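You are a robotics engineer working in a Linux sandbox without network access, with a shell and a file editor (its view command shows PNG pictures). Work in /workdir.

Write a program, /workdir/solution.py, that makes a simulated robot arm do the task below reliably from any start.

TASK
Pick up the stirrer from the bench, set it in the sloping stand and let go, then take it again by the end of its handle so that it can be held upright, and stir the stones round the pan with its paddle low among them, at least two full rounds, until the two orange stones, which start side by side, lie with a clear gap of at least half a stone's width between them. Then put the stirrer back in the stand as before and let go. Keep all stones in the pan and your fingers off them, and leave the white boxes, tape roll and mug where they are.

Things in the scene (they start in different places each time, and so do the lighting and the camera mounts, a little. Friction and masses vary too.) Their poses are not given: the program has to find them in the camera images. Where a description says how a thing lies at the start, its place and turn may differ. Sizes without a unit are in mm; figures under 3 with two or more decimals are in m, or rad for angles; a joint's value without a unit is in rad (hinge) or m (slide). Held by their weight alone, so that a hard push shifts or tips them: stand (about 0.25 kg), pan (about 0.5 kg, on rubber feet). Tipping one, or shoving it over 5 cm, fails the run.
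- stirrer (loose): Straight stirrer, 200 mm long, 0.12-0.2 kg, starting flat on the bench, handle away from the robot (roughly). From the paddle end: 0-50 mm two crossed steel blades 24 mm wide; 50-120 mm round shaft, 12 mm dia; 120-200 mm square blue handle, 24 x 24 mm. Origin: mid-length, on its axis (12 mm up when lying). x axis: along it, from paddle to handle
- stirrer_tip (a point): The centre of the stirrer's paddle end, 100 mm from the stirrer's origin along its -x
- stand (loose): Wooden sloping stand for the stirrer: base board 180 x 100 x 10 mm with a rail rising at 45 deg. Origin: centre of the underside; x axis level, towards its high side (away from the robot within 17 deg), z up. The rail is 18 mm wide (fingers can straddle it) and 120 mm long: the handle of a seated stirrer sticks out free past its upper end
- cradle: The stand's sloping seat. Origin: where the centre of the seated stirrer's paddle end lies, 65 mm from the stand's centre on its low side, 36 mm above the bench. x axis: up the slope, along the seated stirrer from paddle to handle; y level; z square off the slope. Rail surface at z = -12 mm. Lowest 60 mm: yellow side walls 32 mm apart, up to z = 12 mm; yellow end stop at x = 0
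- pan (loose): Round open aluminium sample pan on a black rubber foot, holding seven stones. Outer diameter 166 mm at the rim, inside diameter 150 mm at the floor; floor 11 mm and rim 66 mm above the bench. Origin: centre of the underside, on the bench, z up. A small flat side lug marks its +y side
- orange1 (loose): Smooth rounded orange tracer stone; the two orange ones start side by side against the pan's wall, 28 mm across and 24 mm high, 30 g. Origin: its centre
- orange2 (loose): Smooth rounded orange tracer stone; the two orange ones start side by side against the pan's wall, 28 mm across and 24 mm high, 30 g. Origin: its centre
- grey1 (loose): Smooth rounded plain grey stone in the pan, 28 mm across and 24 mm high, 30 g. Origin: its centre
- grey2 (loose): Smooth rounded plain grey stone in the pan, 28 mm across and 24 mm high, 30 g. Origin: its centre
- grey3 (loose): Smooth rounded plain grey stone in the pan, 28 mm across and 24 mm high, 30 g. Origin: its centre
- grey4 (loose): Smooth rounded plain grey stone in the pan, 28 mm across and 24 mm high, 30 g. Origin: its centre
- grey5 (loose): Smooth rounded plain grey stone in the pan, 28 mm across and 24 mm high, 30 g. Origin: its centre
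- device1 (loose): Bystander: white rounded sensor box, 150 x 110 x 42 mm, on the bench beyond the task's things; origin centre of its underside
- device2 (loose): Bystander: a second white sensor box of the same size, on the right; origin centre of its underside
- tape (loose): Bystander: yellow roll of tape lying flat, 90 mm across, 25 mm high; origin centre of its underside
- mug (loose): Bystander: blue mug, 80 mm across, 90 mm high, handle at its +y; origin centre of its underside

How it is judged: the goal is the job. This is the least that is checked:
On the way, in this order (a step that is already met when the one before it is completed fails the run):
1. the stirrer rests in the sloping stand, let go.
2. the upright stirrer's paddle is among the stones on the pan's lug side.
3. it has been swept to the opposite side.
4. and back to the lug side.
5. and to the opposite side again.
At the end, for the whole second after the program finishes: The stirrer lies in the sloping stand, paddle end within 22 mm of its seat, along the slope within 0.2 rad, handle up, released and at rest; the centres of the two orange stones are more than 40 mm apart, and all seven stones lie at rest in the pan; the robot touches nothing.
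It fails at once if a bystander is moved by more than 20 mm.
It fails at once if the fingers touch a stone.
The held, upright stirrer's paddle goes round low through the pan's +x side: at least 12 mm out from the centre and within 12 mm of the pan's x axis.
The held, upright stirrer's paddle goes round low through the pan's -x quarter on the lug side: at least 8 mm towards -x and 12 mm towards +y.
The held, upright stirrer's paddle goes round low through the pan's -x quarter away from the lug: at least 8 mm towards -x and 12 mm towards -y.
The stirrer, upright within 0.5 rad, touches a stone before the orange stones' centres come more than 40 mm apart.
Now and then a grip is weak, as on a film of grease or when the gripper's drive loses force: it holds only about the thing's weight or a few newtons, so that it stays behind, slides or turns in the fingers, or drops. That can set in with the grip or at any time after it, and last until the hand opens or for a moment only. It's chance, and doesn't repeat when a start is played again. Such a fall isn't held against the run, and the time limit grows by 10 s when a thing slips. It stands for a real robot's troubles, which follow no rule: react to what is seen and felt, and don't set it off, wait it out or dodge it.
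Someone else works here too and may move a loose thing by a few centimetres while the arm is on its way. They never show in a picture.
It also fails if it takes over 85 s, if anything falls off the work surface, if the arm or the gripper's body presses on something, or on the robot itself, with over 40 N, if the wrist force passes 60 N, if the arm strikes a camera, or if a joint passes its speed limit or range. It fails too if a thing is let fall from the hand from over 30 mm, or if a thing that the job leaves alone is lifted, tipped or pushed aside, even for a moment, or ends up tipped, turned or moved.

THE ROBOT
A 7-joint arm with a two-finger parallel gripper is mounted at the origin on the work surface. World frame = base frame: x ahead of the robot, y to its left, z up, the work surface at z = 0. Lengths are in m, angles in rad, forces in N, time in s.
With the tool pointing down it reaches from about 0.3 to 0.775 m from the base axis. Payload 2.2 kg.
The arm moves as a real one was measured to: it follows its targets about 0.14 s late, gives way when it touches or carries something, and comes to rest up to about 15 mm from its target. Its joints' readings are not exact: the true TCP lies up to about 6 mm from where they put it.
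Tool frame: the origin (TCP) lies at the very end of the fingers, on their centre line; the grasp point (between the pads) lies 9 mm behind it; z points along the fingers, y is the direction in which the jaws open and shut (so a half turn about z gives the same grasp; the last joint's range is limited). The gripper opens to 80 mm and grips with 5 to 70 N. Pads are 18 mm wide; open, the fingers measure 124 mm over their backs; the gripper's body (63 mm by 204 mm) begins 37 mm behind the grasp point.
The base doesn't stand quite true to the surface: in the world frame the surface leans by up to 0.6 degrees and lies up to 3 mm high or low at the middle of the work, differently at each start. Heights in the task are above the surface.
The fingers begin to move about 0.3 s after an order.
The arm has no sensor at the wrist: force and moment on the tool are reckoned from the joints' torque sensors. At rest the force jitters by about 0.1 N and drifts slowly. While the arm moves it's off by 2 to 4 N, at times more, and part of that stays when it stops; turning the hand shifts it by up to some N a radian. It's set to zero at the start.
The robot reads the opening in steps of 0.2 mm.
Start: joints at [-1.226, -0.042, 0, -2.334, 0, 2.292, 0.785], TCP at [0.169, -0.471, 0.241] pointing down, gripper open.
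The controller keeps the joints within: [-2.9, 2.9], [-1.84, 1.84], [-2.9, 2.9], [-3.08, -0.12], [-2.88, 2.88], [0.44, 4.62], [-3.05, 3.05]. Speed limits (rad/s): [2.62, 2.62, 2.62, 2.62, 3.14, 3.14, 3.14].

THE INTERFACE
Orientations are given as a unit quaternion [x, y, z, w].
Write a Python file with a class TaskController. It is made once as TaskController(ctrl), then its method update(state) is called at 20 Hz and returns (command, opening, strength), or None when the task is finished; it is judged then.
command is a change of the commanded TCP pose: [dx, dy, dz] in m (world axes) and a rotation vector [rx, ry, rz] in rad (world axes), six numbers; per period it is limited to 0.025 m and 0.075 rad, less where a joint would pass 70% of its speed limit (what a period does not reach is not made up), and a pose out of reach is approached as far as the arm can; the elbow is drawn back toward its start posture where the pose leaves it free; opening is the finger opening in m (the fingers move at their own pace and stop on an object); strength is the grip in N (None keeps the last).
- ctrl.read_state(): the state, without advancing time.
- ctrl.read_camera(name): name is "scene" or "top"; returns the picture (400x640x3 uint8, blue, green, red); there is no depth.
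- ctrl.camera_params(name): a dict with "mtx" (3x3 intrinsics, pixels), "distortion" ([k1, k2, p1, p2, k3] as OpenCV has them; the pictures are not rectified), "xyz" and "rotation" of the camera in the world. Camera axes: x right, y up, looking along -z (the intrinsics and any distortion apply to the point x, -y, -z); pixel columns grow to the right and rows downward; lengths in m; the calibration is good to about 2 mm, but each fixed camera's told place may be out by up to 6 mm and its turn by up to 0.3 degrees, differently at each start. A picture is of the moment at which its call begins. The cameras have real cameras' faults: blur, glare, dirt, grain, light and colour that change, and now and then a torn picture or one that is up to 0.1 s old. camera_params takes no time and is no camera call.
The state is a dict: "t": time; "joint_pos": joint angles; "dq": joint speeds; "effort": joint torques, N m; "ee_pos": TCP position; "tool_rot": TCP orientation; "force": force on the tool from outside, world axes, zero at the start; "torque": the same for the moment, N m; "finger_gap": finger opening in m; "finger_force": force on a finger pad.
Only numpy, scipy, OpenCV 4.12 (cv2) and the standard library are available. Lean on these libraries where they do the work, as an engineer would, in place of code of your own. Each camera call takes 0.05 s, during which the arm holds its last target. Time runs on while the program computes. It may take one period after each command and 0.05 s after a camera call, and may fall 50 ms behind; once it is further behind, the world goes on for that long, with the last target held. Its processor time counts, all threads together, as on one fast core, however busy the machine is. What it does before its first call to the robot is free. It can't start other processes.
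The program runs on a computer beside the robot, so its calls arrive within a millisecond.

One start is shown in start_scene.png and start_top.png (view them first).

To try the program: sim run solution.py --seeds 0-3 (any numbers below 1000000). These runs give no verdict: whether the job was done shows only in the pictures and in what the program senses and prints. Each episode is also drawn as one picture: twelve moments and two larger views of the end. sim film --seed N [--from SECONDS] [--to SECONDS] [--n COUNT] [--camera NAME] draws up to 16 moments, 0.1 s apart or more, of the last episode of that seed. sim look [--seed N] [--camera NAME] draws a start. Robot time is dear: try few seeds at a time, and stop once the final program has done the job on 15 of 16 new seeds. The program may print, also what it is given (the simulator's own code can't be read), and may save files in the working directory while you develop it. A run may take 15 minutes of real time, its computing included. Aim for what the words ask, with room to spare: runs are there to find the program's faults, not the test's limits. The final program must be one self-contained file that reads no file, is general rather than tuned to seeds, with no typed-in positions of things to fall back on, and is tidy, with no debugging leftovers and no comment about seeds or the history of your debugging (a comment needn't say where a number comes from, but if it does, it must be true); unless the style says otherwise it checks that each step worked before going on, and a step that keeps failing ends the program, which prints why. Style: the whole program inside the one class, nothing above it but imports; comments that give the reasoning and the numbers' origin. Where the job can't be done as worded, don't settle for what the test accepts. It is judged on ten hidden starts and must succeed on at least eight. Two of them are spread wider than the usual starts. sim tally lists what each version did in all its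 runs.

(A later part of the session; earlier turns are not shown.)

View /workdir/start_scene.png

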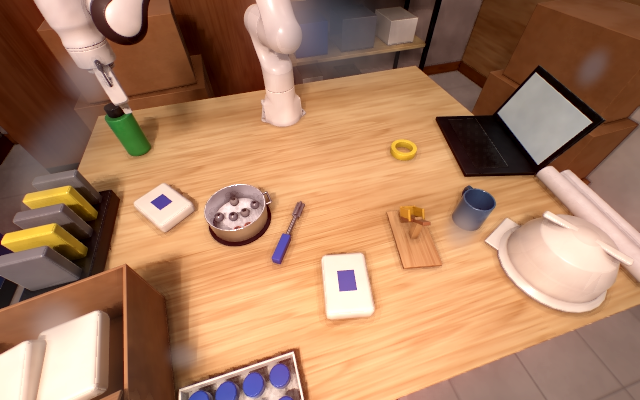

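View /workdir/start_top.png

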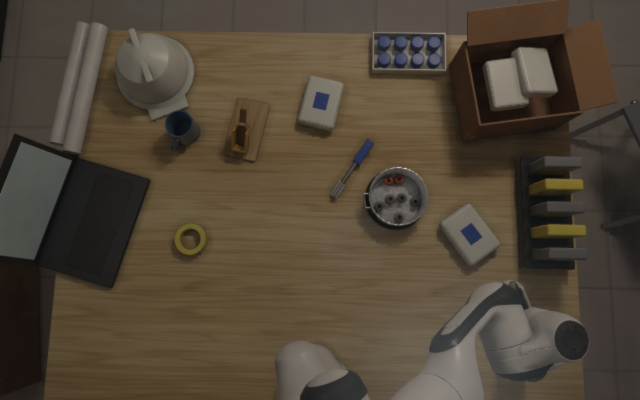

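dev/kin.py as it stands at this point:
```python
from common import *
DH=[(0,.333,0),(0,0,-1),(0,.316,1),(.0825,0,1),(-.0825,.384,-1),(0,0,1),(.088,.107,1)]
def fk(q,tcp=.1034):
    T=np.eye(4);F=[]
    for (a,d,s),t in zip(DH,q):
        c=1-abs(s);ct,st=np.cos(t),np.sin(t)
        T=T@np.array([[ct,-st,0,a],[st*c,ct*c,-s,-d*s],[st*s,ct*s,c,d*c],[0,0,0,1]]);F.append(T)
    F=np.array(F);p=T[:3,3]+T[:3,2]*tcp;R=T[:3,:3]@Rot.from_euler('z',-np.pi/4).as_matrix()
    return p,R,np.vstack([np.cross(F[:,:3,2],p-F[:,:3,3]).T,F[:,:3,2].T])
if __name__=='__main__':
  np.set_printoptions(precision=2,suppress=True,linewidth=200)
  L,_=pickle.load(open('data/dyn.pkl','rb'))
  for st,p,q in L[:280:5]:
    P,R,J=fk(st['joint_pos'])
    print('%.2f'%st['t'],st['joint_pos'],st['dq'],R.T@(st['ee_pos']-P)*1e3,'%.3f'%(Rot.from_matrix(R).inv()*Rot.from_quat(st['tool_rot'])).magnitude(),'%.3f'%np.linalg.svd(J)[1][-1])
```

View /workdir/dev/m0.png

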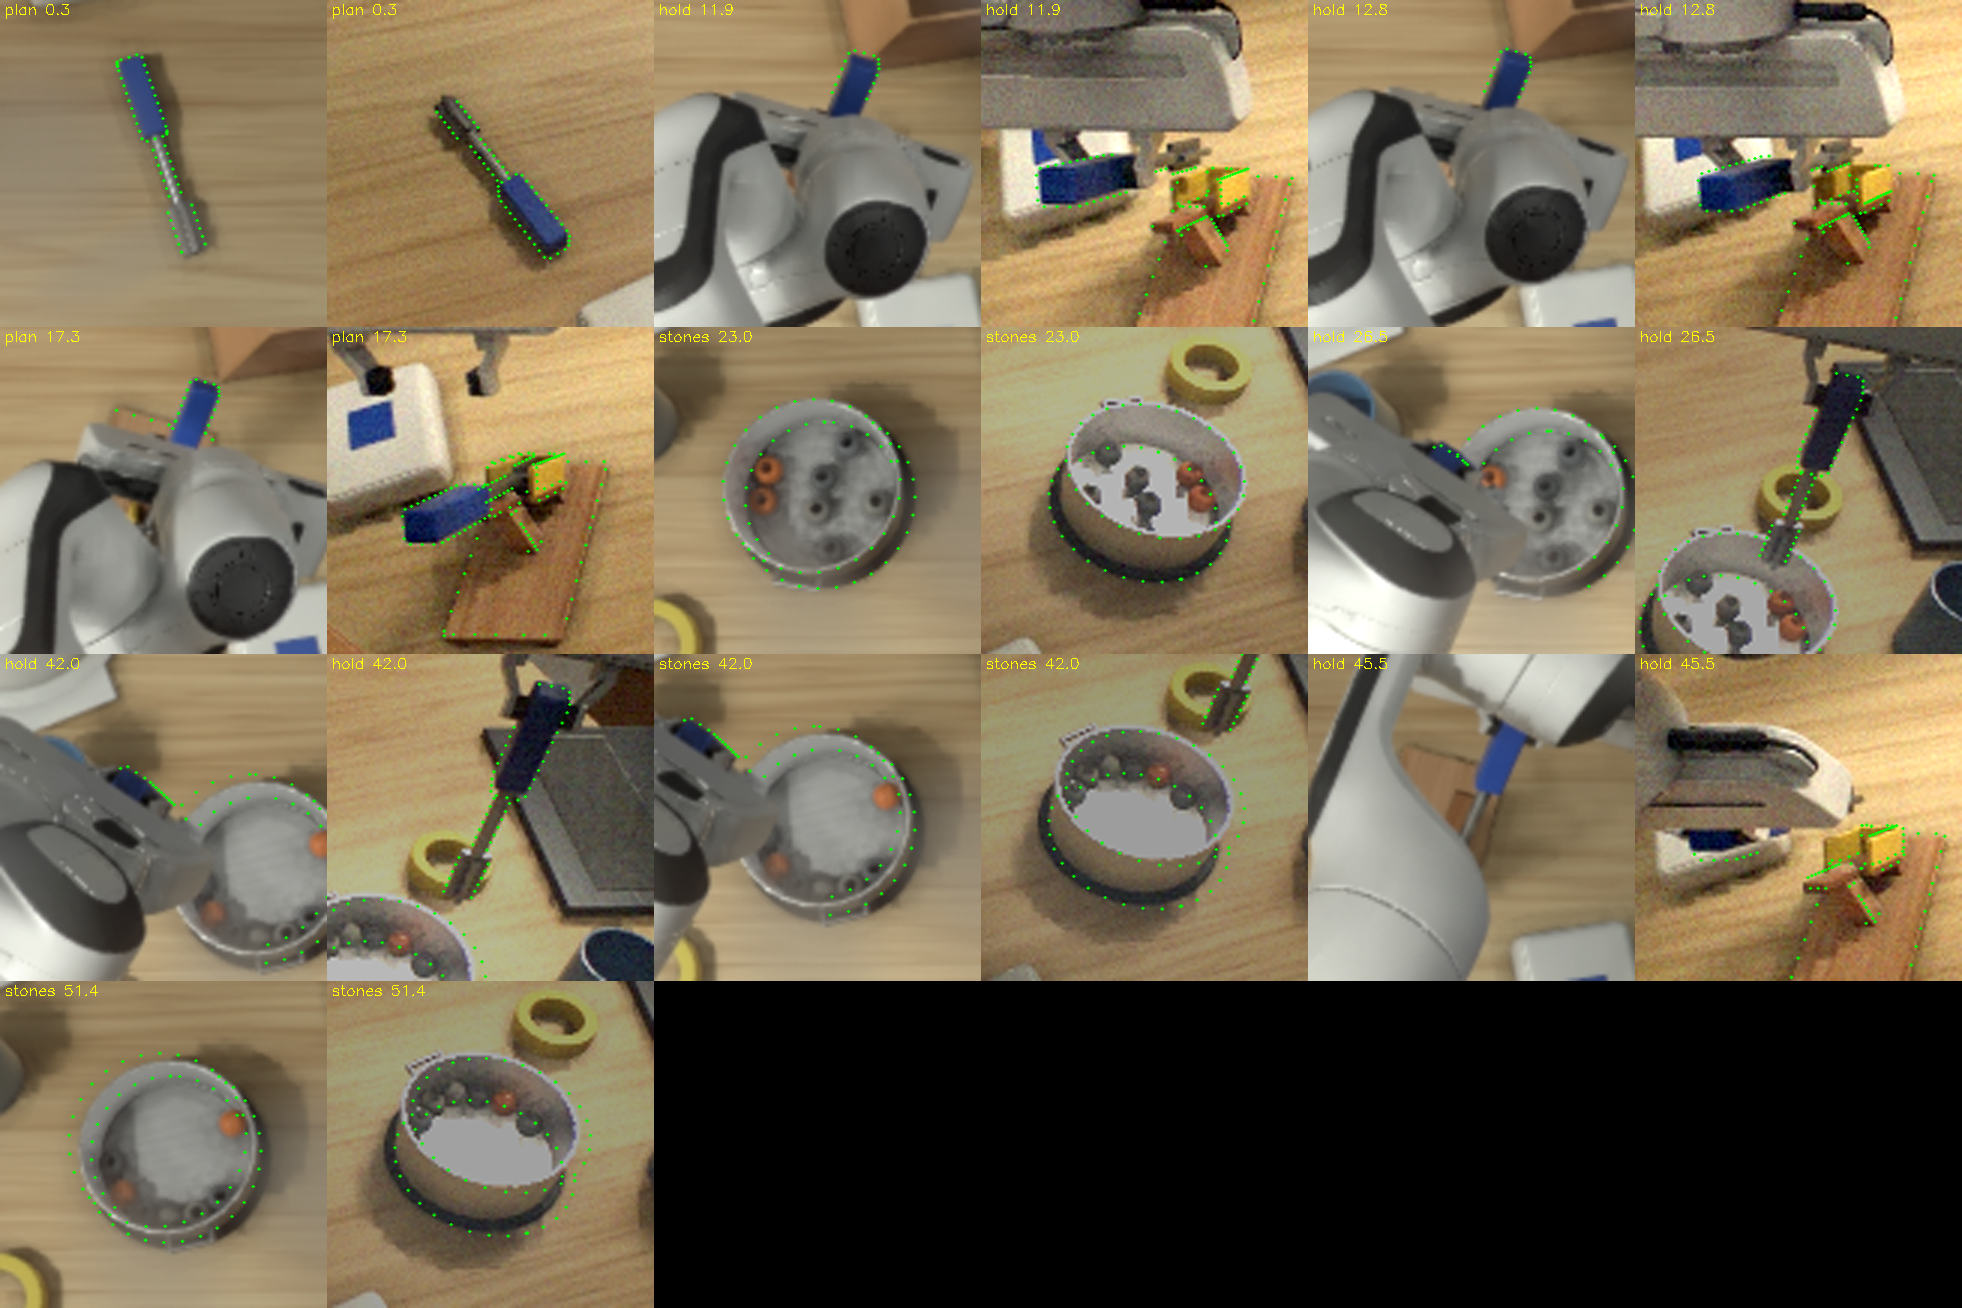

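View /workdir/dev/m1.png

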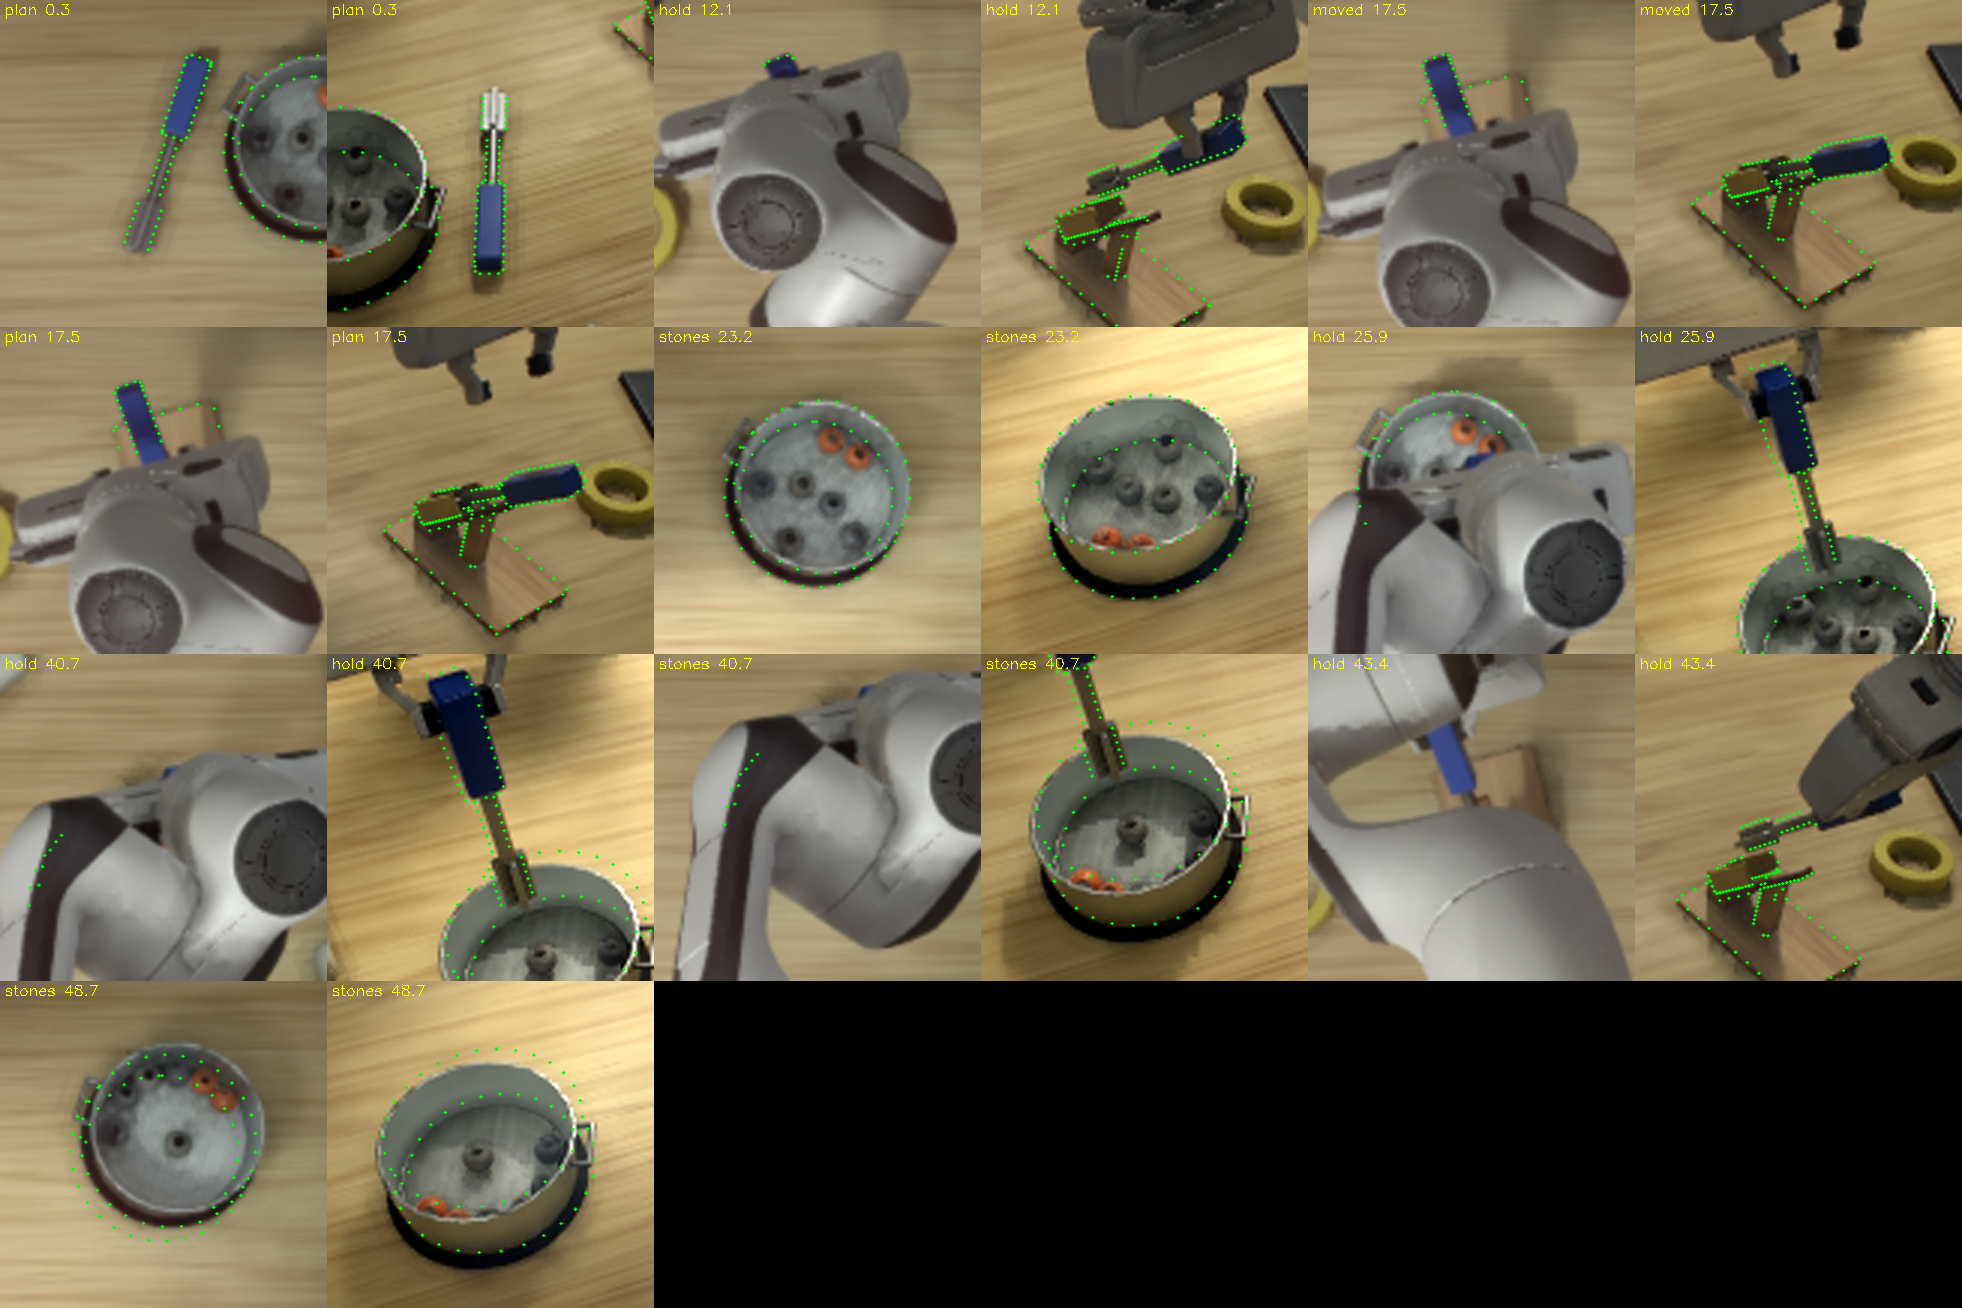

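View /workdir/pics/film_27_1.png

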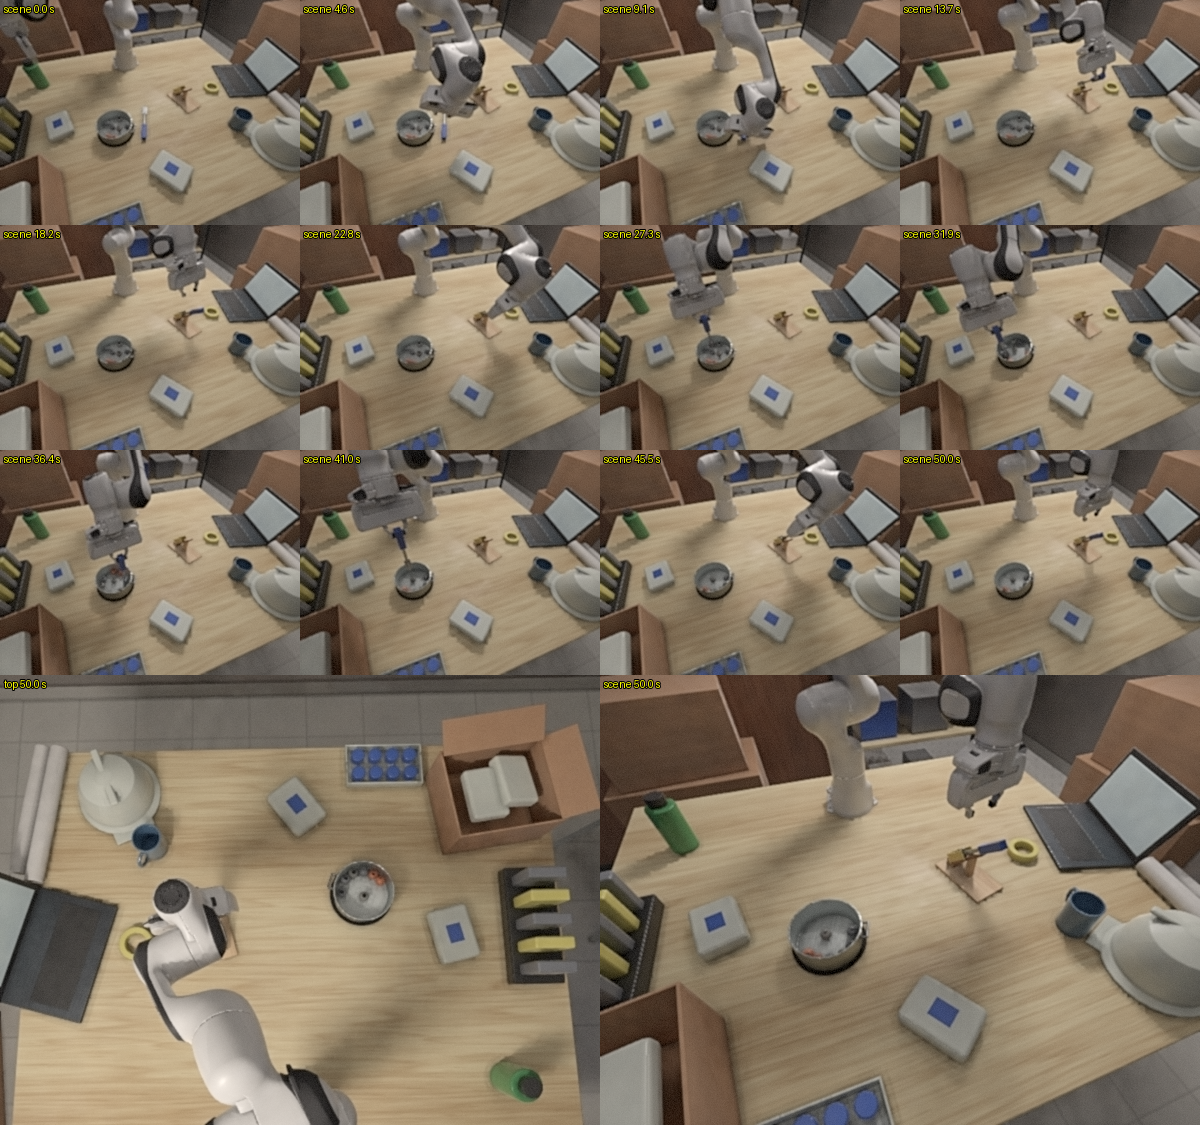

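```bash
cd /workdir/dev; cat > id.py <<'E'
from kin import *
import sys
from scipy.interpolate import interp1d
D=[]
for s in sys.argv[1:]:
    L=[e for e in log(s) if e[2] is not None]
    p=L[0][0]['ee_pos'].copy();R=Rot.from_quat(L[0][0]['tool_rot']);rows=[]
    for i,(st,tg,r,w,_,S) in enumerate(L):
        e=np.r_[p-st['ee_pos'],(R*Rot.from_quat(st['tool_rot']).inv()).as_rotvec()]
        if 3<i<len(L)-2 and L[i+1][0]['t']-L[i-3][0]['t']<.21 and w!='stir/move':
            J=fk(st['joint_pos'],.1122)[2];D.append((e,J,st['dq'],(L[i+1][0]['dq']-L[i-1][0]['dq'])/.1,s,st['finger_force']>20,st['t'],w))
        p=p+r[0][:3];R=Rot.from_rotvec(r[0][3:])*R
W=np.array([1,1,1,.3,.3,.3])
for s in sys.argv[1:]:
    A=[];b=[]
    for e,J,dq,ddq,ss,h,t,w in D:
        if ss!=s: continue
        mv=np.abs(dq)>.015
        Jw=W[:,None]*J
        N=np.eye(6)-Jw[:,~mv]@np.linalg.pinv(Jw[:,~mv]) if (~mv).any() else np.eye(6)
        A.append(N@np.hstack([Jw*dq,Jw*np.sign(dq),Jw*ddq]));b.append(N@(W*e))
    A=np.vstack(A);b=np.hstack(b);x=np.linalg.lstsq(A,b,rcond=None)[0]
    print(s,'lag',x[:7],'fric mrad',(x[7:14]*1e3).round(1),'acc',x[14:],'res',np.std(A@x-b))
if len(sys.argv)<4:
  np.set_printoptions(precision=0)
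  for e,J,dq,ddq,ss,h,t,w in D[::2]:
    if ss=='1' and (5<t<8 or 19<t<21.5): print('%.2f'%t,np.linalg.pinv(J)@e*1e3,dq*1e3)
E
python3 id.py 0 1
```

```text
0 lag [0.125 0.181 0.13  0.178 0.15  0.14  0.138] fric mrad [ 1.6  4.5  0.   7.6 10.2  9.1 16.5] acc [ 0.008  0.015  0.006  0.012 -0.002  0.004  0.002] res 0.003478532607079743
1 lag [0.12  0.186 0.105 0.181 0.136 0.147 0.134] fric mrad [ 3.1  4.5  4.4  9.6 12.3  9.8 16. ] acc [0.008 0.013 0.008 0.013 0.002 0.003 0.004] res 0.00328536289812078
5.07 [ 0. 64. -1. 43.  1. 20. -8.] [ 105.  361. -153.   73.   40.  274.    1.]
5.17 [-0. 55.  0. 41.  1. 16. -8.] [  97.  324. -143.   61.   42.  267.    0.]
5.27 [ -1.  41.   2.  38.   3.   9. -10.] [  95.  267. -132.   61.   50.  223.   -6.]
5.37 [ -2.  22.   4.  31.   4.   1. -12.] [  89.  179. -115.   53.   62.  155.  -19.]
5.47 [ -3.   5.   6.  22.   5.  -5. -14.] [ 83.  69. -99.  32.  72.  83. -33.]
5.57 [ -4.  -4.   6.  14.   6.  -6. -14.] [ 72.   4. -84.  35.  76.  27. -41.]
5.67 [ -5. -10.   6.   3.   5.  -4. -13.] [ 68.   1. -79.  40.  72.   8. -44.]
5.77 [ -5. -16.   6.  -8.   4.  -2. -12.] [ 65.  -1. -79.  12.  65.  16. -36.]
5.87 [ -6. -23.   5. -18.   4.   0. -12.] [ 63.  -2. -80.   0.  59.   9. -35.]
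5.97 [ -6. -29.   6. -27.   4.   3. -11.] [ 59.  -6. -76.  -0.  56.  -1. -33.]
6.07 [ -7. -34.   6. -37.   4.   7. -10.] [ 56. -12. -71.  -2.  55.   1. -32.]
6.17 [ -7. -39.   6. -46.   3.  11. -10.] [ 53. -13. -68.  -4.  52.   1. -32.]
6.27 [ -7. -43.   6. -54.   3.  15.  -9.] [ 50. -26. -64. -35.  49.  10. -25.]
6.37 [ -7. -44.   6. -58.   3.  17.  -9.] [ 49. -36. -61. -68.  47.  29. -21.]
6.47 [ -7. -43.   6. -56.   3.  17.  -9.] [ 46. -40. -58. -76.  44.  35. -20.]
6.57 [ -8. -42.   6. -56.   3.  19. -10.] [ 43. -36. -55. -72.  38.  39. -20.]
6.67 [ -9. -41.   5. -63.   3.  26. -10.] [ 37. -31. -59. -93.  34.  76. -21.]
6.77 [-11. -40.   4. -69.   2.  32. -10.] [  22.  -21.  -62. -130.   26.  124.  -21.]
6.87 [-10. -40.   4. -67.   2.  30. -10.] [  12.   -8.  -62. -151.   21.  144.  -25.]
6.97 [ -8. -39.   5. -56.   3.  21. -10.] [   6.   -1.  -53. -121.   23.  113.  -24.]
7.07 [ -6. -35.   6. -45.   4.  16.  -9.] [ 15.  -1. -43. -68.  28.  65. -21.]
7.17 [ -4. -30.   6. -37.   3.  14.  -8.] [ 28.  -1. -35. -29.  30.  37. -12.]
7.27 [ -4. -23.   6. -31.   3.  13.  -8.] [ 40.   1. -33. -13.  30.  25.  -7.]
7.37 [ -4. -15.   5. -24.   3.  14.  -9.] [ 43.  -2. -34. -13.  27.  24.  -2.]
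7.47 [ -5.  -5.   5. -16.   3.  14. -10.] [ 38.  -0. -34. -21.  23.  28.  -6.]
7.57 [ -6.   6.   5.  -6.   3.  15. -10.] [ 27.  21. -34.  -9.  24.  35.  -9.]
7.67 [ -6.  16.   4.   3.   4.  14. -11.] [ 20.  59. -32.  -1.  23.  60. -10.]
7.77 [ -6.  22.   4.  13.   4.  10. -11.] [ 13.  86. -32.  -0.  24.  77.  -9.]
7.87 [ -5.  26.   4.  24.   4.   4. -11.] [ 15.  94. -29.   2.  18.  80.  -5.]
7.97 [ -4.  19.   4.  25.   4.  -4. -10.] [ 23.   4. -29.  21.  34. -24. -58.]
19.08 [ -52.  165.   21.  214.   57. -177.  -64.] [ -402.   786.   254.  1146.   107. -1204.  -177.]
19.18 [ -48.  144.   21.  184.   46. -137.  -50.] [-371.  761.  254. 1047.   60. -943. -120.]
19.28 [-40. 109.  19. 142.  38. -95. -40.] [-314.  656.  237.  819.   33. -586.  -77.]
19.38 [-32.  66.  15.  97.  33. -65. -32.] [-253.  483.  211.  554.   13. -309.  -46.]
19.48 [-24.  25.  12.  57.  28. -48. -26.] [-199.  273.  177.  314.   -1. -156.  -20.]
19.58 [-17.  -6.   8.  24.  23. -35. -21.] [-153.   66.  147.  123.    1.  -78.    0.]
19.68 [-10. -25.   5.  -2.  17. -22. -17.] [-115.  -17.  112.   53.    1.  -33.   -0.]
19.78 [ -4. -41.   3. -25.  10. -13. -12.] [-90. -59.  98.   0.  -1.  -8.  -1.]
19.88 [  2. -51.  -1. -46.   2.  -4.  -7.] [-75. -81.  88.  -2.   0. -13.   2.]
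19.98 [  7. -57.  -4. -64.  -7.   5.  -0.] [ -55. -109.   78.  -72.  -14.   -0.   -1.]
20.08 [ 11. -56.  -7. -71. -12.  14.   7.] [ -48. -123.   73. -138.  -79.    1.   -0.]
20.18 [ 12. -51.  -8. -70. -13.  23.  15.] [ -43. -105.   71. -158. -100.   19.   40.]
20.28 [ 12. -44.  -8. -62. -11.  26.  19.] [ -40.  -72.   71. -147.  -91.   82.   72.]
20.38 [ 10. -38.  -7. -51.  -9.  24.  19.] [ -43.  -34.   74. -102.  -72.   95.   77.]
20.48 [  8. -34.  -6. -41.  -7.  19.  17.] [-47.  -2.  75. -50. -54.  72.  67.]
20.58 [  7. -32.  -6. -40.  -6.  20.  14.] [-55.  -1.  77. -29. -40.  60.  49.]
20.68 [  6. -31.  -5. -45.  -5.  24.  12.] [-59.   0.  79. -45. -29.  81.  30.]
20.78 [  6. -30.  -5. -49.  -4.  26.  11.] [-58.   1.  79. -79. -22. 104.  17.]
20.88 [  7. -29.  -4. -51.  -5.  28.  10.] [ -54.    1.   78. -110.  -22.  117.    7.]
20.98 [  7. -28.  -4. -51.  -5.  28.  11.] [ -50.   -1.   76. -127.  -22.  125.    7.]
21.08 [  7. -27.  -4. -50.  -5.  28.  11.] [ -44.   -1.   74. -132.  -22.  130.    8.]
21.18 [  7. -26.  -4. -47.  -5.  27.  11.] [ -39.    0.   69. -132.  -21.  130.   11.]
21.28 [  6. -24.  -4. -40.  -5.  21.  11.] [ -36.    0.   63. -113.  -23.  108.   12.]
21.38 [  5. -23.  -5. -30.  -6.  14.  12.] [-38.  -0.  58. -63. -25.  57.  16.]
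21.48 [  4. -22.  -5. -24.  -6.  10.  12.] [-41.   2.  51. -12. -24.  16.  15.]
```

```bash
cd /workdir/dev; cat > id2.py <<'E'
from kin import *
import sys
def series(s):
    L=[e for e in log(s) if e[2] is not None]
    p=L[0][0]['ee_pos'].copy();R=Rot.from_quat(L[0][0]['tool_rot']);o=[]
    for st,tg,r,w,_,S in L:
        p=p+r[0][:3];R=Rot.from_rotvec(r[0][3:])*R;q=st['joint_pos']+.15*st['dq']
        for k in range(4):
            P,A,J=fk(q,.1122);q=q+np.linalg.pinv(J)@np.r_[p-P,(R*Rot.from_matrix(A).inv()).as_rotvec()]
        o.append(np.r_[st['t'],q,st['joint_pos'],st['dq'],st['effort']])
    o=np.array(o);return o[:,0],o[:,1:8],o[:,8:15],o[:,15:22],o[:,22:]
if __name__=='__main__':
  ims=[]
  for s in sys.argv[1:]:
    t,qc,q,dq,ef=series(s)
    for j in (0,1,3,5):
        im=np.full((230,1900,3),255,np.uint8);e=np.interp(t-.165,t,qc[:,j])-q[:,j]
        for k in range(-4,5): cv2.line(im,(0,115+k*25),(1900,115+k*25),(200,200,200) if k else (0,0,0))
        for y,c in ((e*2500,(0,0,255)),(np.tanh(dq[:,j]/.15)*60,(255,0,0))):
            cv2.polylines(im,[np.c_[t*65,115-y].astype(np.int32)],False,c,1,cv2.LINE_AA)
        cv2.putText(im,'seed %s j%d'%(s,j+1),(4,14),0,.5,0);ims.append(im)
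  cv2.imwrite('m0.png',np.vstack(ims))
E
python3 id2.py 0 1
```

View /workdir/dev/m0.png

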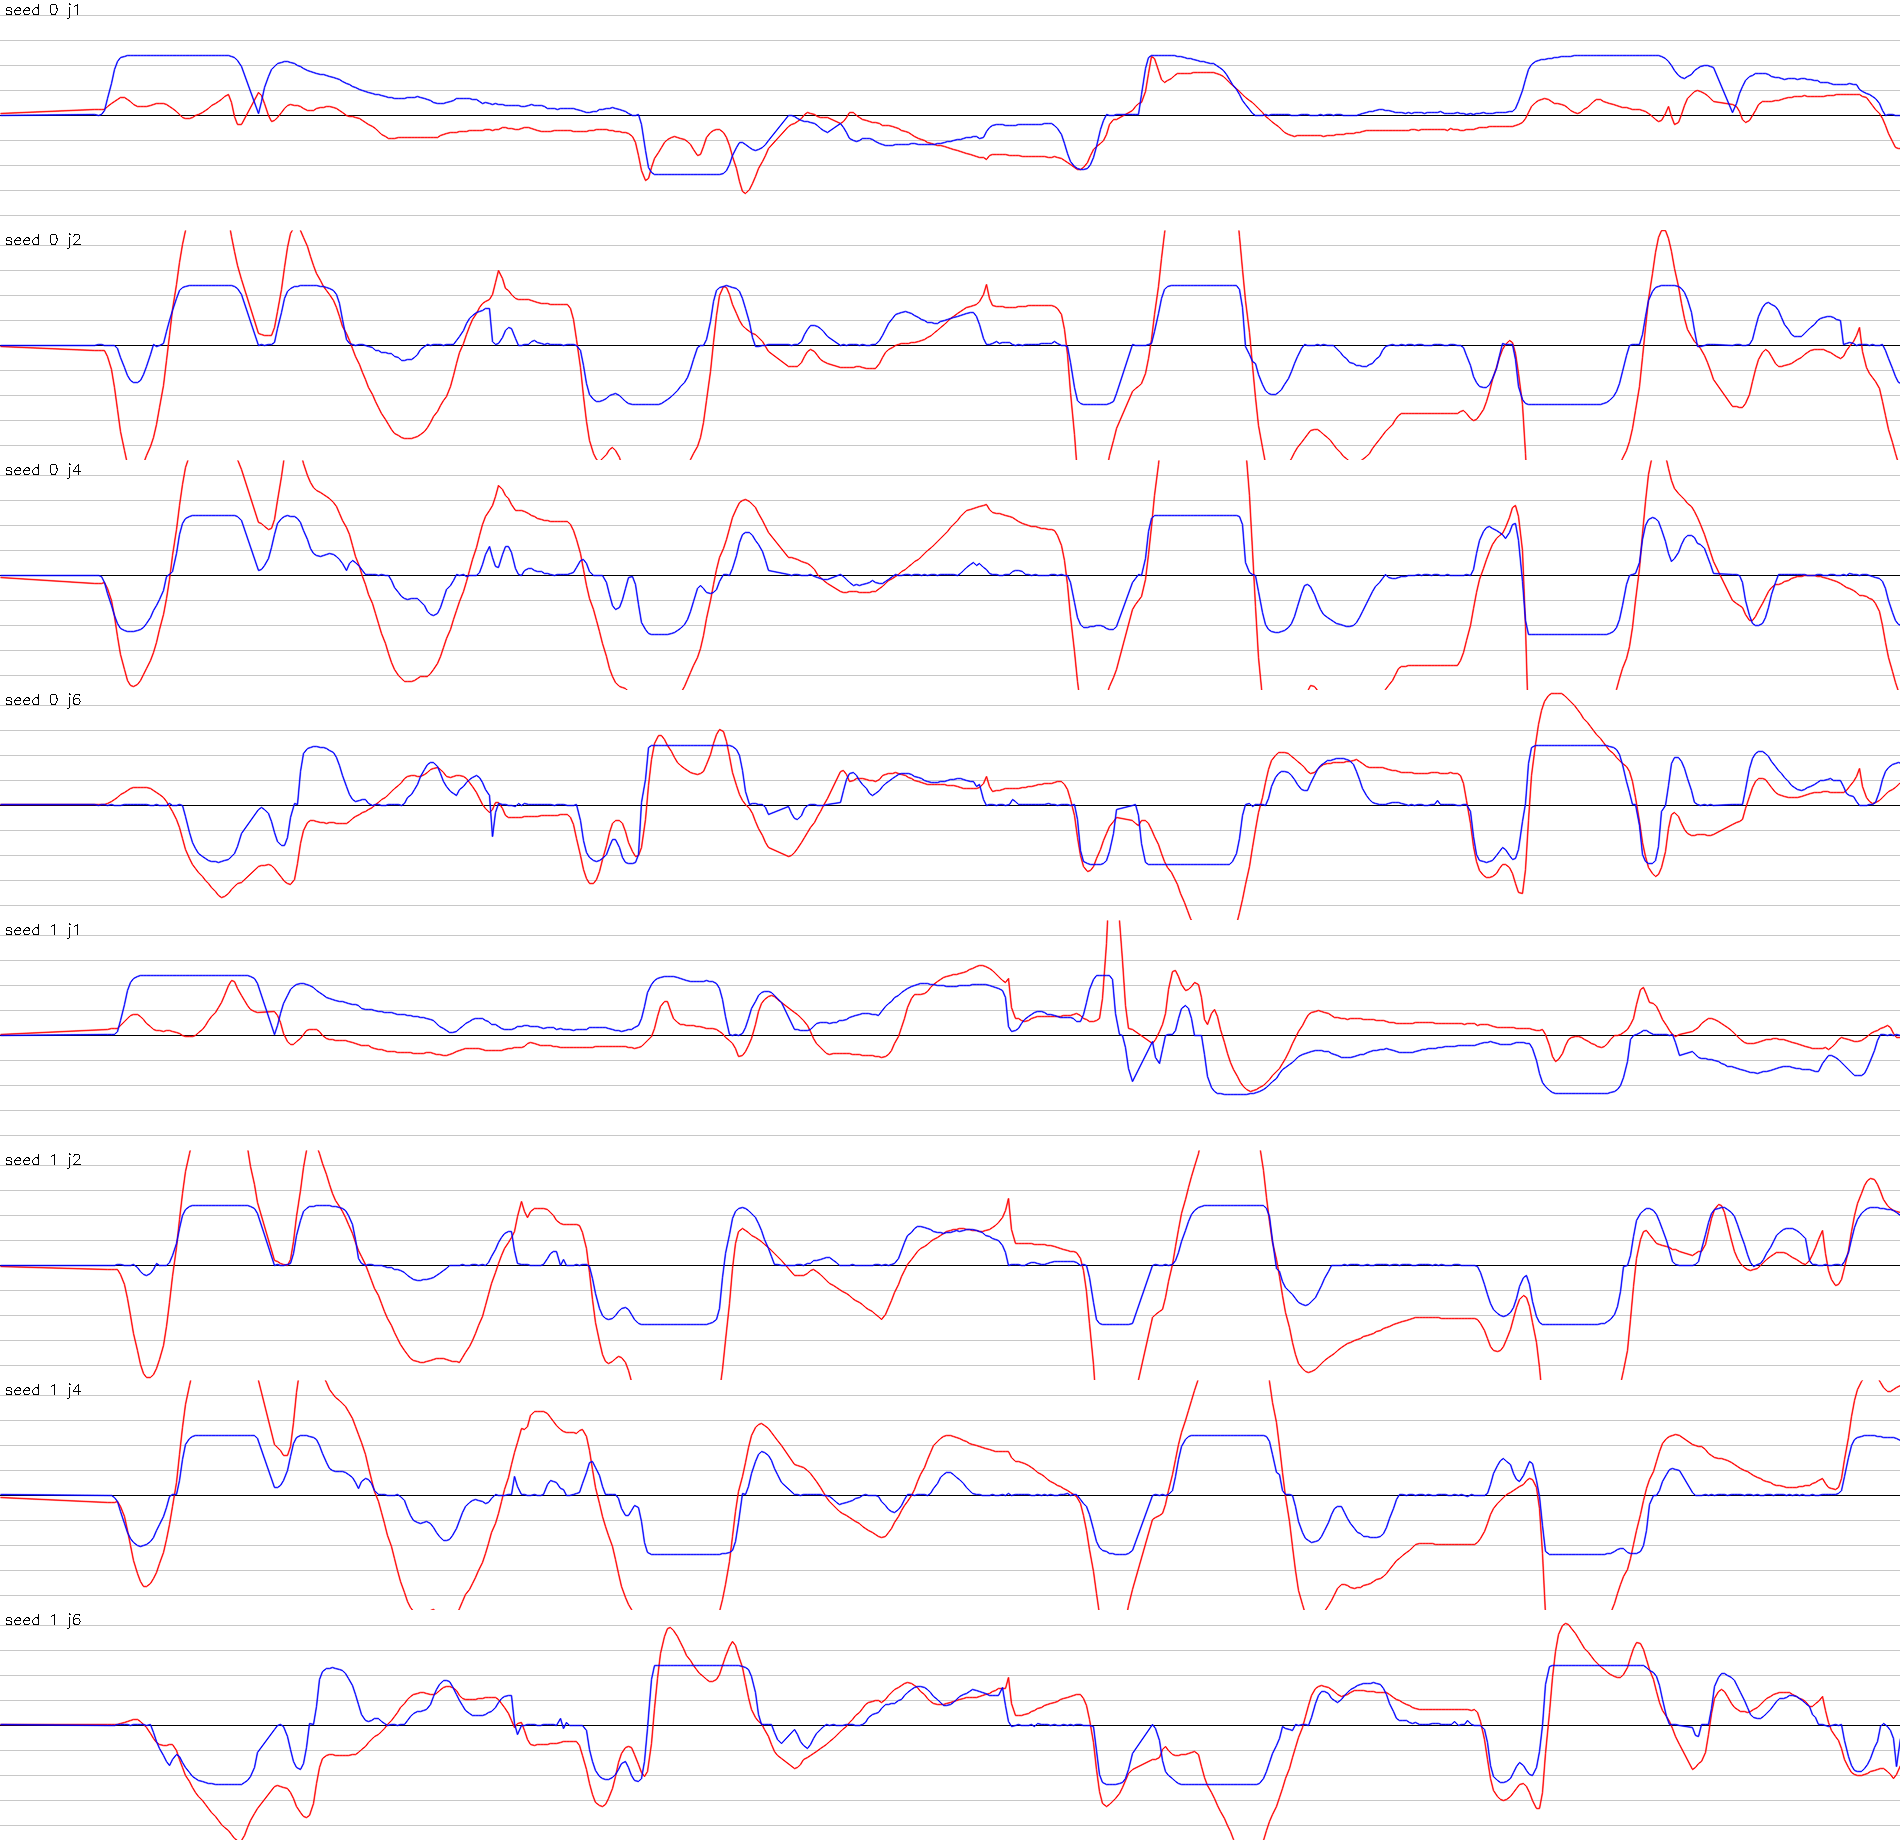

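```bash
cd /workdir/dev; cat > id3.py <<'E'
from id2 import *
from scipy.optimize import least_squares
MS=[2.9,2.9,2.2,2.6,2.3,1.8,1.4]
def mass(q):
    T=np.eye(4);F=[]
    for (a,d,s),t in zip(DH,q):
        c=1-abs(s);ct,st=np.cos(t),np.sin(t)
        T=T@np.array([[ct,-st,0,a],[st*c,ct*c,-s,-d*s],[st*s,ct*s,c,d*c],[0,0,0,1]]);F.append(T)
    F=np.array(F);M=np.zeros((7,7))
    com=[(0,.01,-.05),(0,-.07,.01),(.04,0,-.03),(-.05,.06,0),(0,.03,-.1),(.06,-.02,0),(0,0,.01)]
    for i in range(7):
        p=F[i]@np.r_[com[i],1];J=np.cross(F[:,:3,2],p[:3]-F[:,:3,3]).T*(np.arange(7)<=i);W=F[:,:3,2].T*(np.arange(7)<=i)
        M+=MS[i]*J.T@J+(.02 if i<5 else .004)*W.T@W
    return M
if __name__=='__main__':
 ims=[]
 for s in sys.argv[1:]:
    t,qc,q,dq,ef=series(s);L=[e for e in log(s) if e[2] is not None]
    J=np.array([fk(x,.1122)[2] for x in q]);J0=np.array([fk(x,0)[2] for x in q]);M=np.array([mass(x) for x in q]);ddq=np.gradient(dq,t,axis=0)
    held=np.array([e[0]['finger_force']>20 for e in L]);ok=np.array([e[3]!='stir/move' and 'fingers' not in e[3] for e in L])&(t-np.roll(t,3)<.16)&(t>2.2)
    mv=lambda A,x:np.einsum('nij,nj->ni',A,x);tv=lambda A,x:np.einsum('nji,nj->ni',A,x)
    def tau(p):
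        kq,dd,(kr,dx,dr,d,m,ms,l,arm)=p[:7],p[7:14],p[21:29];Jx=J0+l*(J-J0)
        e=np.array([np.interp(t-d,t,qc[:,j]) for j in range(7)]).T-q
        return kq*e+tv(Jx,mv(Jx,e)*np.repeat([400,kr],3))-dd*dq-tv(Jx,mv(Jx,dq)*np.repeat([dx,dr],3))-m*held[:,None]*J[:,2]-ms*mv(M,ddq)-arm*ddq
    N=np.array([np.linalg.svd(j)[2][-1] for j in J]);w=(np.abs(dq)>.02)*ok[:,None]
    def res(p):
        r=(tau(p)-(p[14:21]+p[29]*np.abs(ef))*np.sign(dq))*w;n=N*p[:7]*w
        return r-n*((r*n).sum(1)/((n*n).sum(1)+1))[:,None]
    p0=np.r_[40,30,50,25,35,25,10,4,6,5,5,3,2,1,[.7]*7,15,37,2,.05,1.5,1,.5,.1,.01]
    o=least_squares(lambda p:np.r_[res(p).ravel(),.3*(p/p0-1)],p0,loss='soft_l1',f_scale=.2,x_scale=p0);p=o.x
    print('kq',p[:7],'\ndq',p[7:14],'\nfr',p[14:21],'\nkr,dx,dr,d,m,ms,l,arm,f1',p[21:],res(p)[w>0].std())
    T=tau(p)
    for j in (0,1,3,5):
        im=np.full((230,1900,3),255,np.uint8)
        for k in range(-4,5): cv2.line(im,(0,115+k*25),(1900,115+k*25),(200,200,200) if k else (0,0,0))
        for y,c in ((T[:,j]*50,(0,0,255)),(np.tanh(dq[:,j]/.02)*30,(255,0,0))):
            cv2.polylines(im,[np.c_[t*65,115-y].astype(np.int32)],False,c,1,cv2.LINE_AA)
        ims.append(im)
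 cv2.imwrite('m0.png',np.vstack(ims[:4]))
E
OMP_NUM_THREADS=1 python3 id3.py 0 1
```

View /workdir/dev/m0.png

```text
kq [-17.053 -17.627  12.296  25.987   0.655  14.296  -0.153] 
dq [-1.493 -2.491  1.055  4.691  0.114  1.026 -0.008] 
fr [-0.063 -0.278 -0.082  0.285 -0.009  0.045  0.014] 
kr,dx,dr,d,m,ms,l,arm,f1 [ 2.33  33.917  0.143  0.094  2.295  0.692 -0.221 -0.02   0.026] 0.2687319321582297
kq [ -8.211 -19.907   8.041  22.12    0.567  15.955   0.071] 
dq [-0.164 -2.549  0.335  4.247 -0.09   1.132  0.016] 
fr [-0.182  0.34   0.106  0.529  0.049  0.119  0.046] 
kr,dx,dr,d,m,ms,l,arm,f1 [ 5.999 31.962  0.512  0.093  2.291  0.683 -0.204 -0.011  0.014] 0.2520958189483762
```

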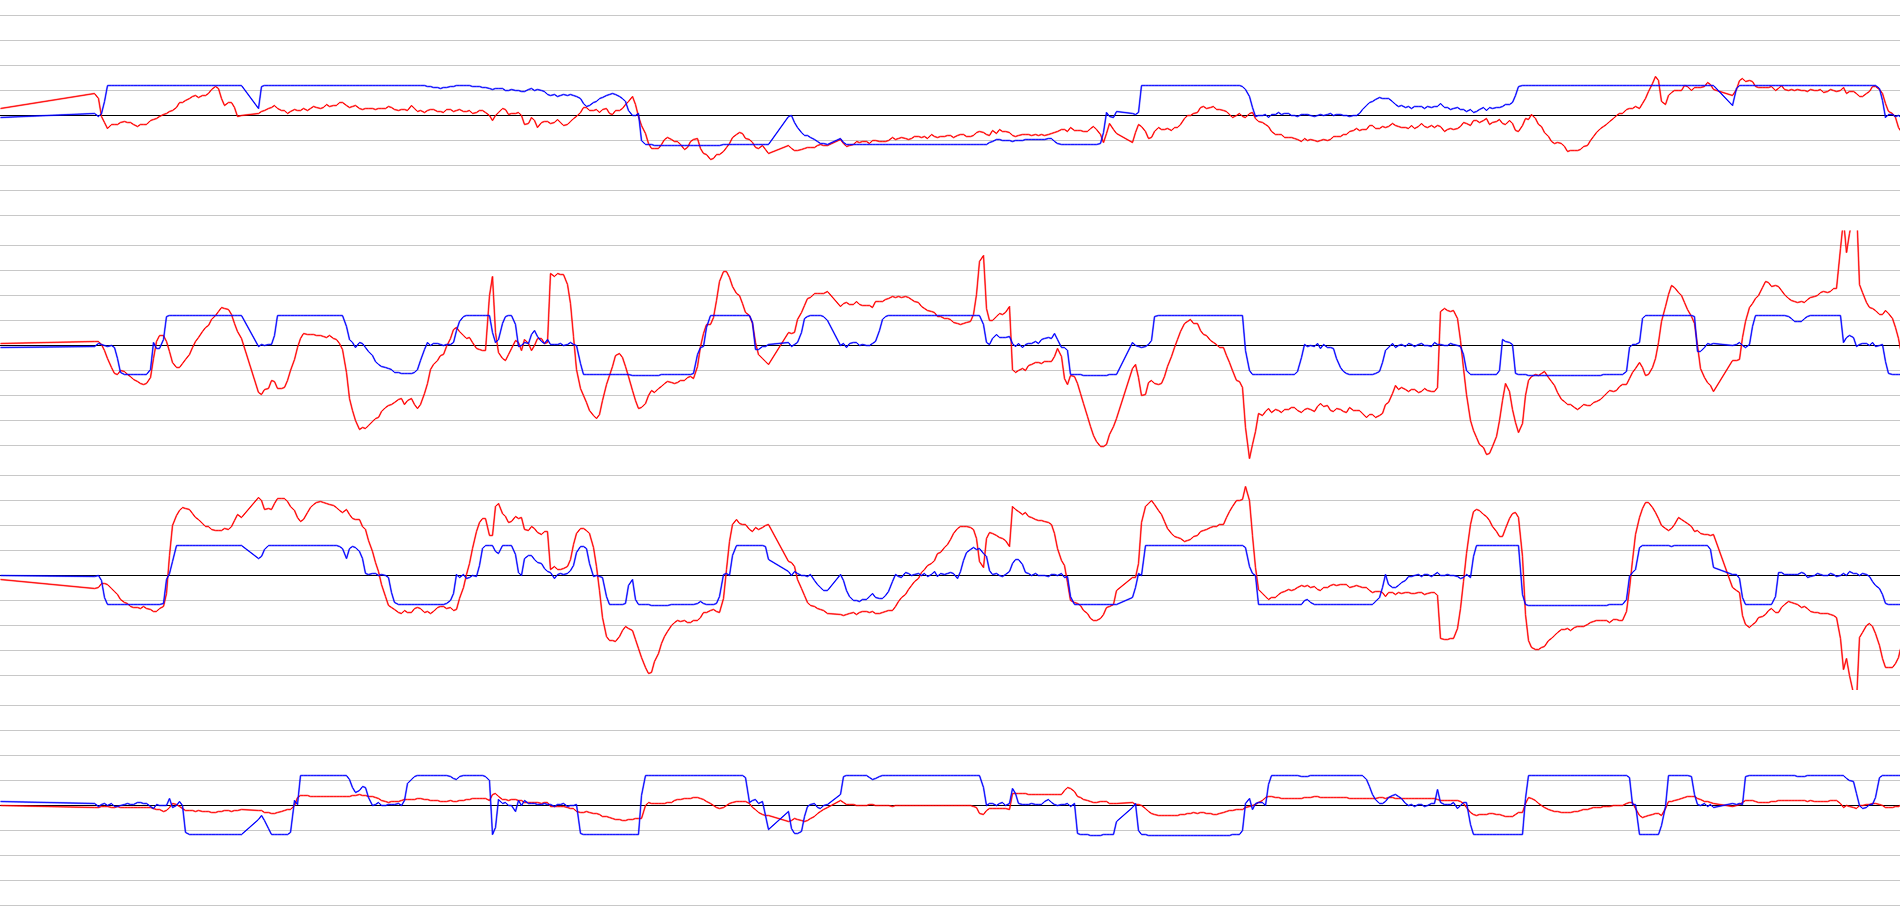

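```bash
cd /workdir/dev; cat > id4.py <<'E'
from id3 import *
def mats(P,J,J0,M):
    Jx=J0+P[:,27,None,None]*(J-J0);I=np.eye(7)
    K=P[:,:7,None]*I+Jx.transpose(0,2,1)@(Jx*np.repeat(P[:,[30,21]],3,1)[:,:,None])
    D=P[:,7:14,None]*I+Jx.transpose(0,2,1)@(Jx*np.repeat(P[:,[22,23]],3,1)[:,:,None])
    return K,D,P[:,26,None,None]*M+P[:,28,None,None]*I
h=.0125
def sub(q,v,qc,K,D,M,F,ext):
    A=M/h+D+h*K*.5;b=(M@v[...,None])[...,0]/h+(K@(qc-q)[...,None])[...,0]+ext;v0=v;v=v.copy()
    for it in range(4):
        for j in range(7):
            r=b[:,j]-(A[:,j]*v).sum(1)+A[:,j,j]*v[:,j];v[:,j]=(r-np.clip(r,-F[:,j],F[:,j]))/A[:,j,j]
    return q+h*(v+v0)/2,v
p0=np.r_[40,30,50,25,35,25,10,4,6,5,5,3,2,1,.8,.8,.8,.8,.4,.4,.3,15,37,2,.03,1.5,1,.3,.1,.01,400]
if __name__=='__main__':
    s=sys.argv[1]
    t,qc,q,dq,ef=series(s);L=[e for e in log(s) if e[2] is not None]
    J=np.array([fk(x,.1122)[2] for x in q]);J0=np.array([fk(x,0)[2] for x in q]);M=np.array([mass(x) for x in q])
    held=np.array([e[0]['finger_gap']<.03 for e in L]);bad=np.array([(e[3]=='stir/move' and e[1][2]<.21) or 'fingers' in e[3] for e in L]);bad=np.convolve(bad,np.ones(13),'same')>0
    tt=np.c_[t,t+.05-1e-4].ravel();qq=np.stack([np.r_[q[:1],qc[:-1]],qc],1).reshape(-1,7)
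    def run(P):
        x=np.tile(q[0],(len(P),1));v=0*x;R=[]
        for i in range(1,len(t)-1):
            if bad[i] or i==1: x=0*x+q[i+1];v=0*v+dq[i+1];continue
            K,D,MM=mats(P,J[i],J0[i],M[i]);F=np.abs(P[:,14:21]+P[:,29:30]*np.abs(ef[i]))
            for k in range(round((t[i+1]-t[i])/h)):
                c=np.array([np.interp(t[i]+(k+.5)*h-P[:,24],tt,qq[:,j]) for j in range(7)]).T
                x,v=sub(x,v,c,K,D,MM,F,-P[:,25:26]*held[i]*J[i,2])
            R.append((x-q[i+1])@J[i+1].T*[1,1,1,.2,.2,.2])
        return np.hstack(R)*1e3
    p=p0.copy();n=len(p)
    for it in range(9):
        R=run(np.vstack([p,p+np.diag(p0*.03)]));A=(R[1:]-R[0]).T/.03;print(R[0].std().round(2),end=' ')
        p=p+.8*p0*np.linalg.solve(A.T@A+25*np.eye(n),-A.T@R[0]-8*(p/p0-1))
    print('\nkq',p[:7],'\ndq',p[7:14],'\nfr',p[14:21],'\nkr,dx,dr,d,m,ms,l,arm,f1,kx',p[21:]);np.save('data/arm%s.npy'%s,p)
E
export OMP_NUM_THREADS=1; python3 id4.py 0 > o0 & python3 id4.py 1; wait; cat o0
```

```text
2.27 1.39 1.26 1.24 1.24 1.24 1.24 1.24 1.24 
kq [36.68  10.173 50.193 14.069 31.518  6.92   8.998] 
dq [5.847 2.735 7.265 3.357 3.245 0.507 1.054] 
fr [0.668 0.11  0.375 0.133 0.759 0.156 0.393] 
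kr,dx,dr,d,m,ms,l,arm,f1,kx [ 20.722  18.962   2.78    0.004   1.871   0.638   0.133   0.009   0.016 207.679]
2.33 1.39 1.29 1.28 1.28 1.28 1.28 1.28 1.28 
kq [17.786  6.273 36.965 15.171 26.655  9.086  8.861] 
dq [2.735 1.671 5.998 3.498 2.965 0.882 1.039] 
fr [0.605 0.129 0.226 0.229 0.561 0.085 0.323] 
kr,dx,dr,d,m,ms,l,arm,f1,kx [ 12.485  20.345   1.648   0.008   1.788   0.514  -0.023   0.02    0.013 208.421]
```

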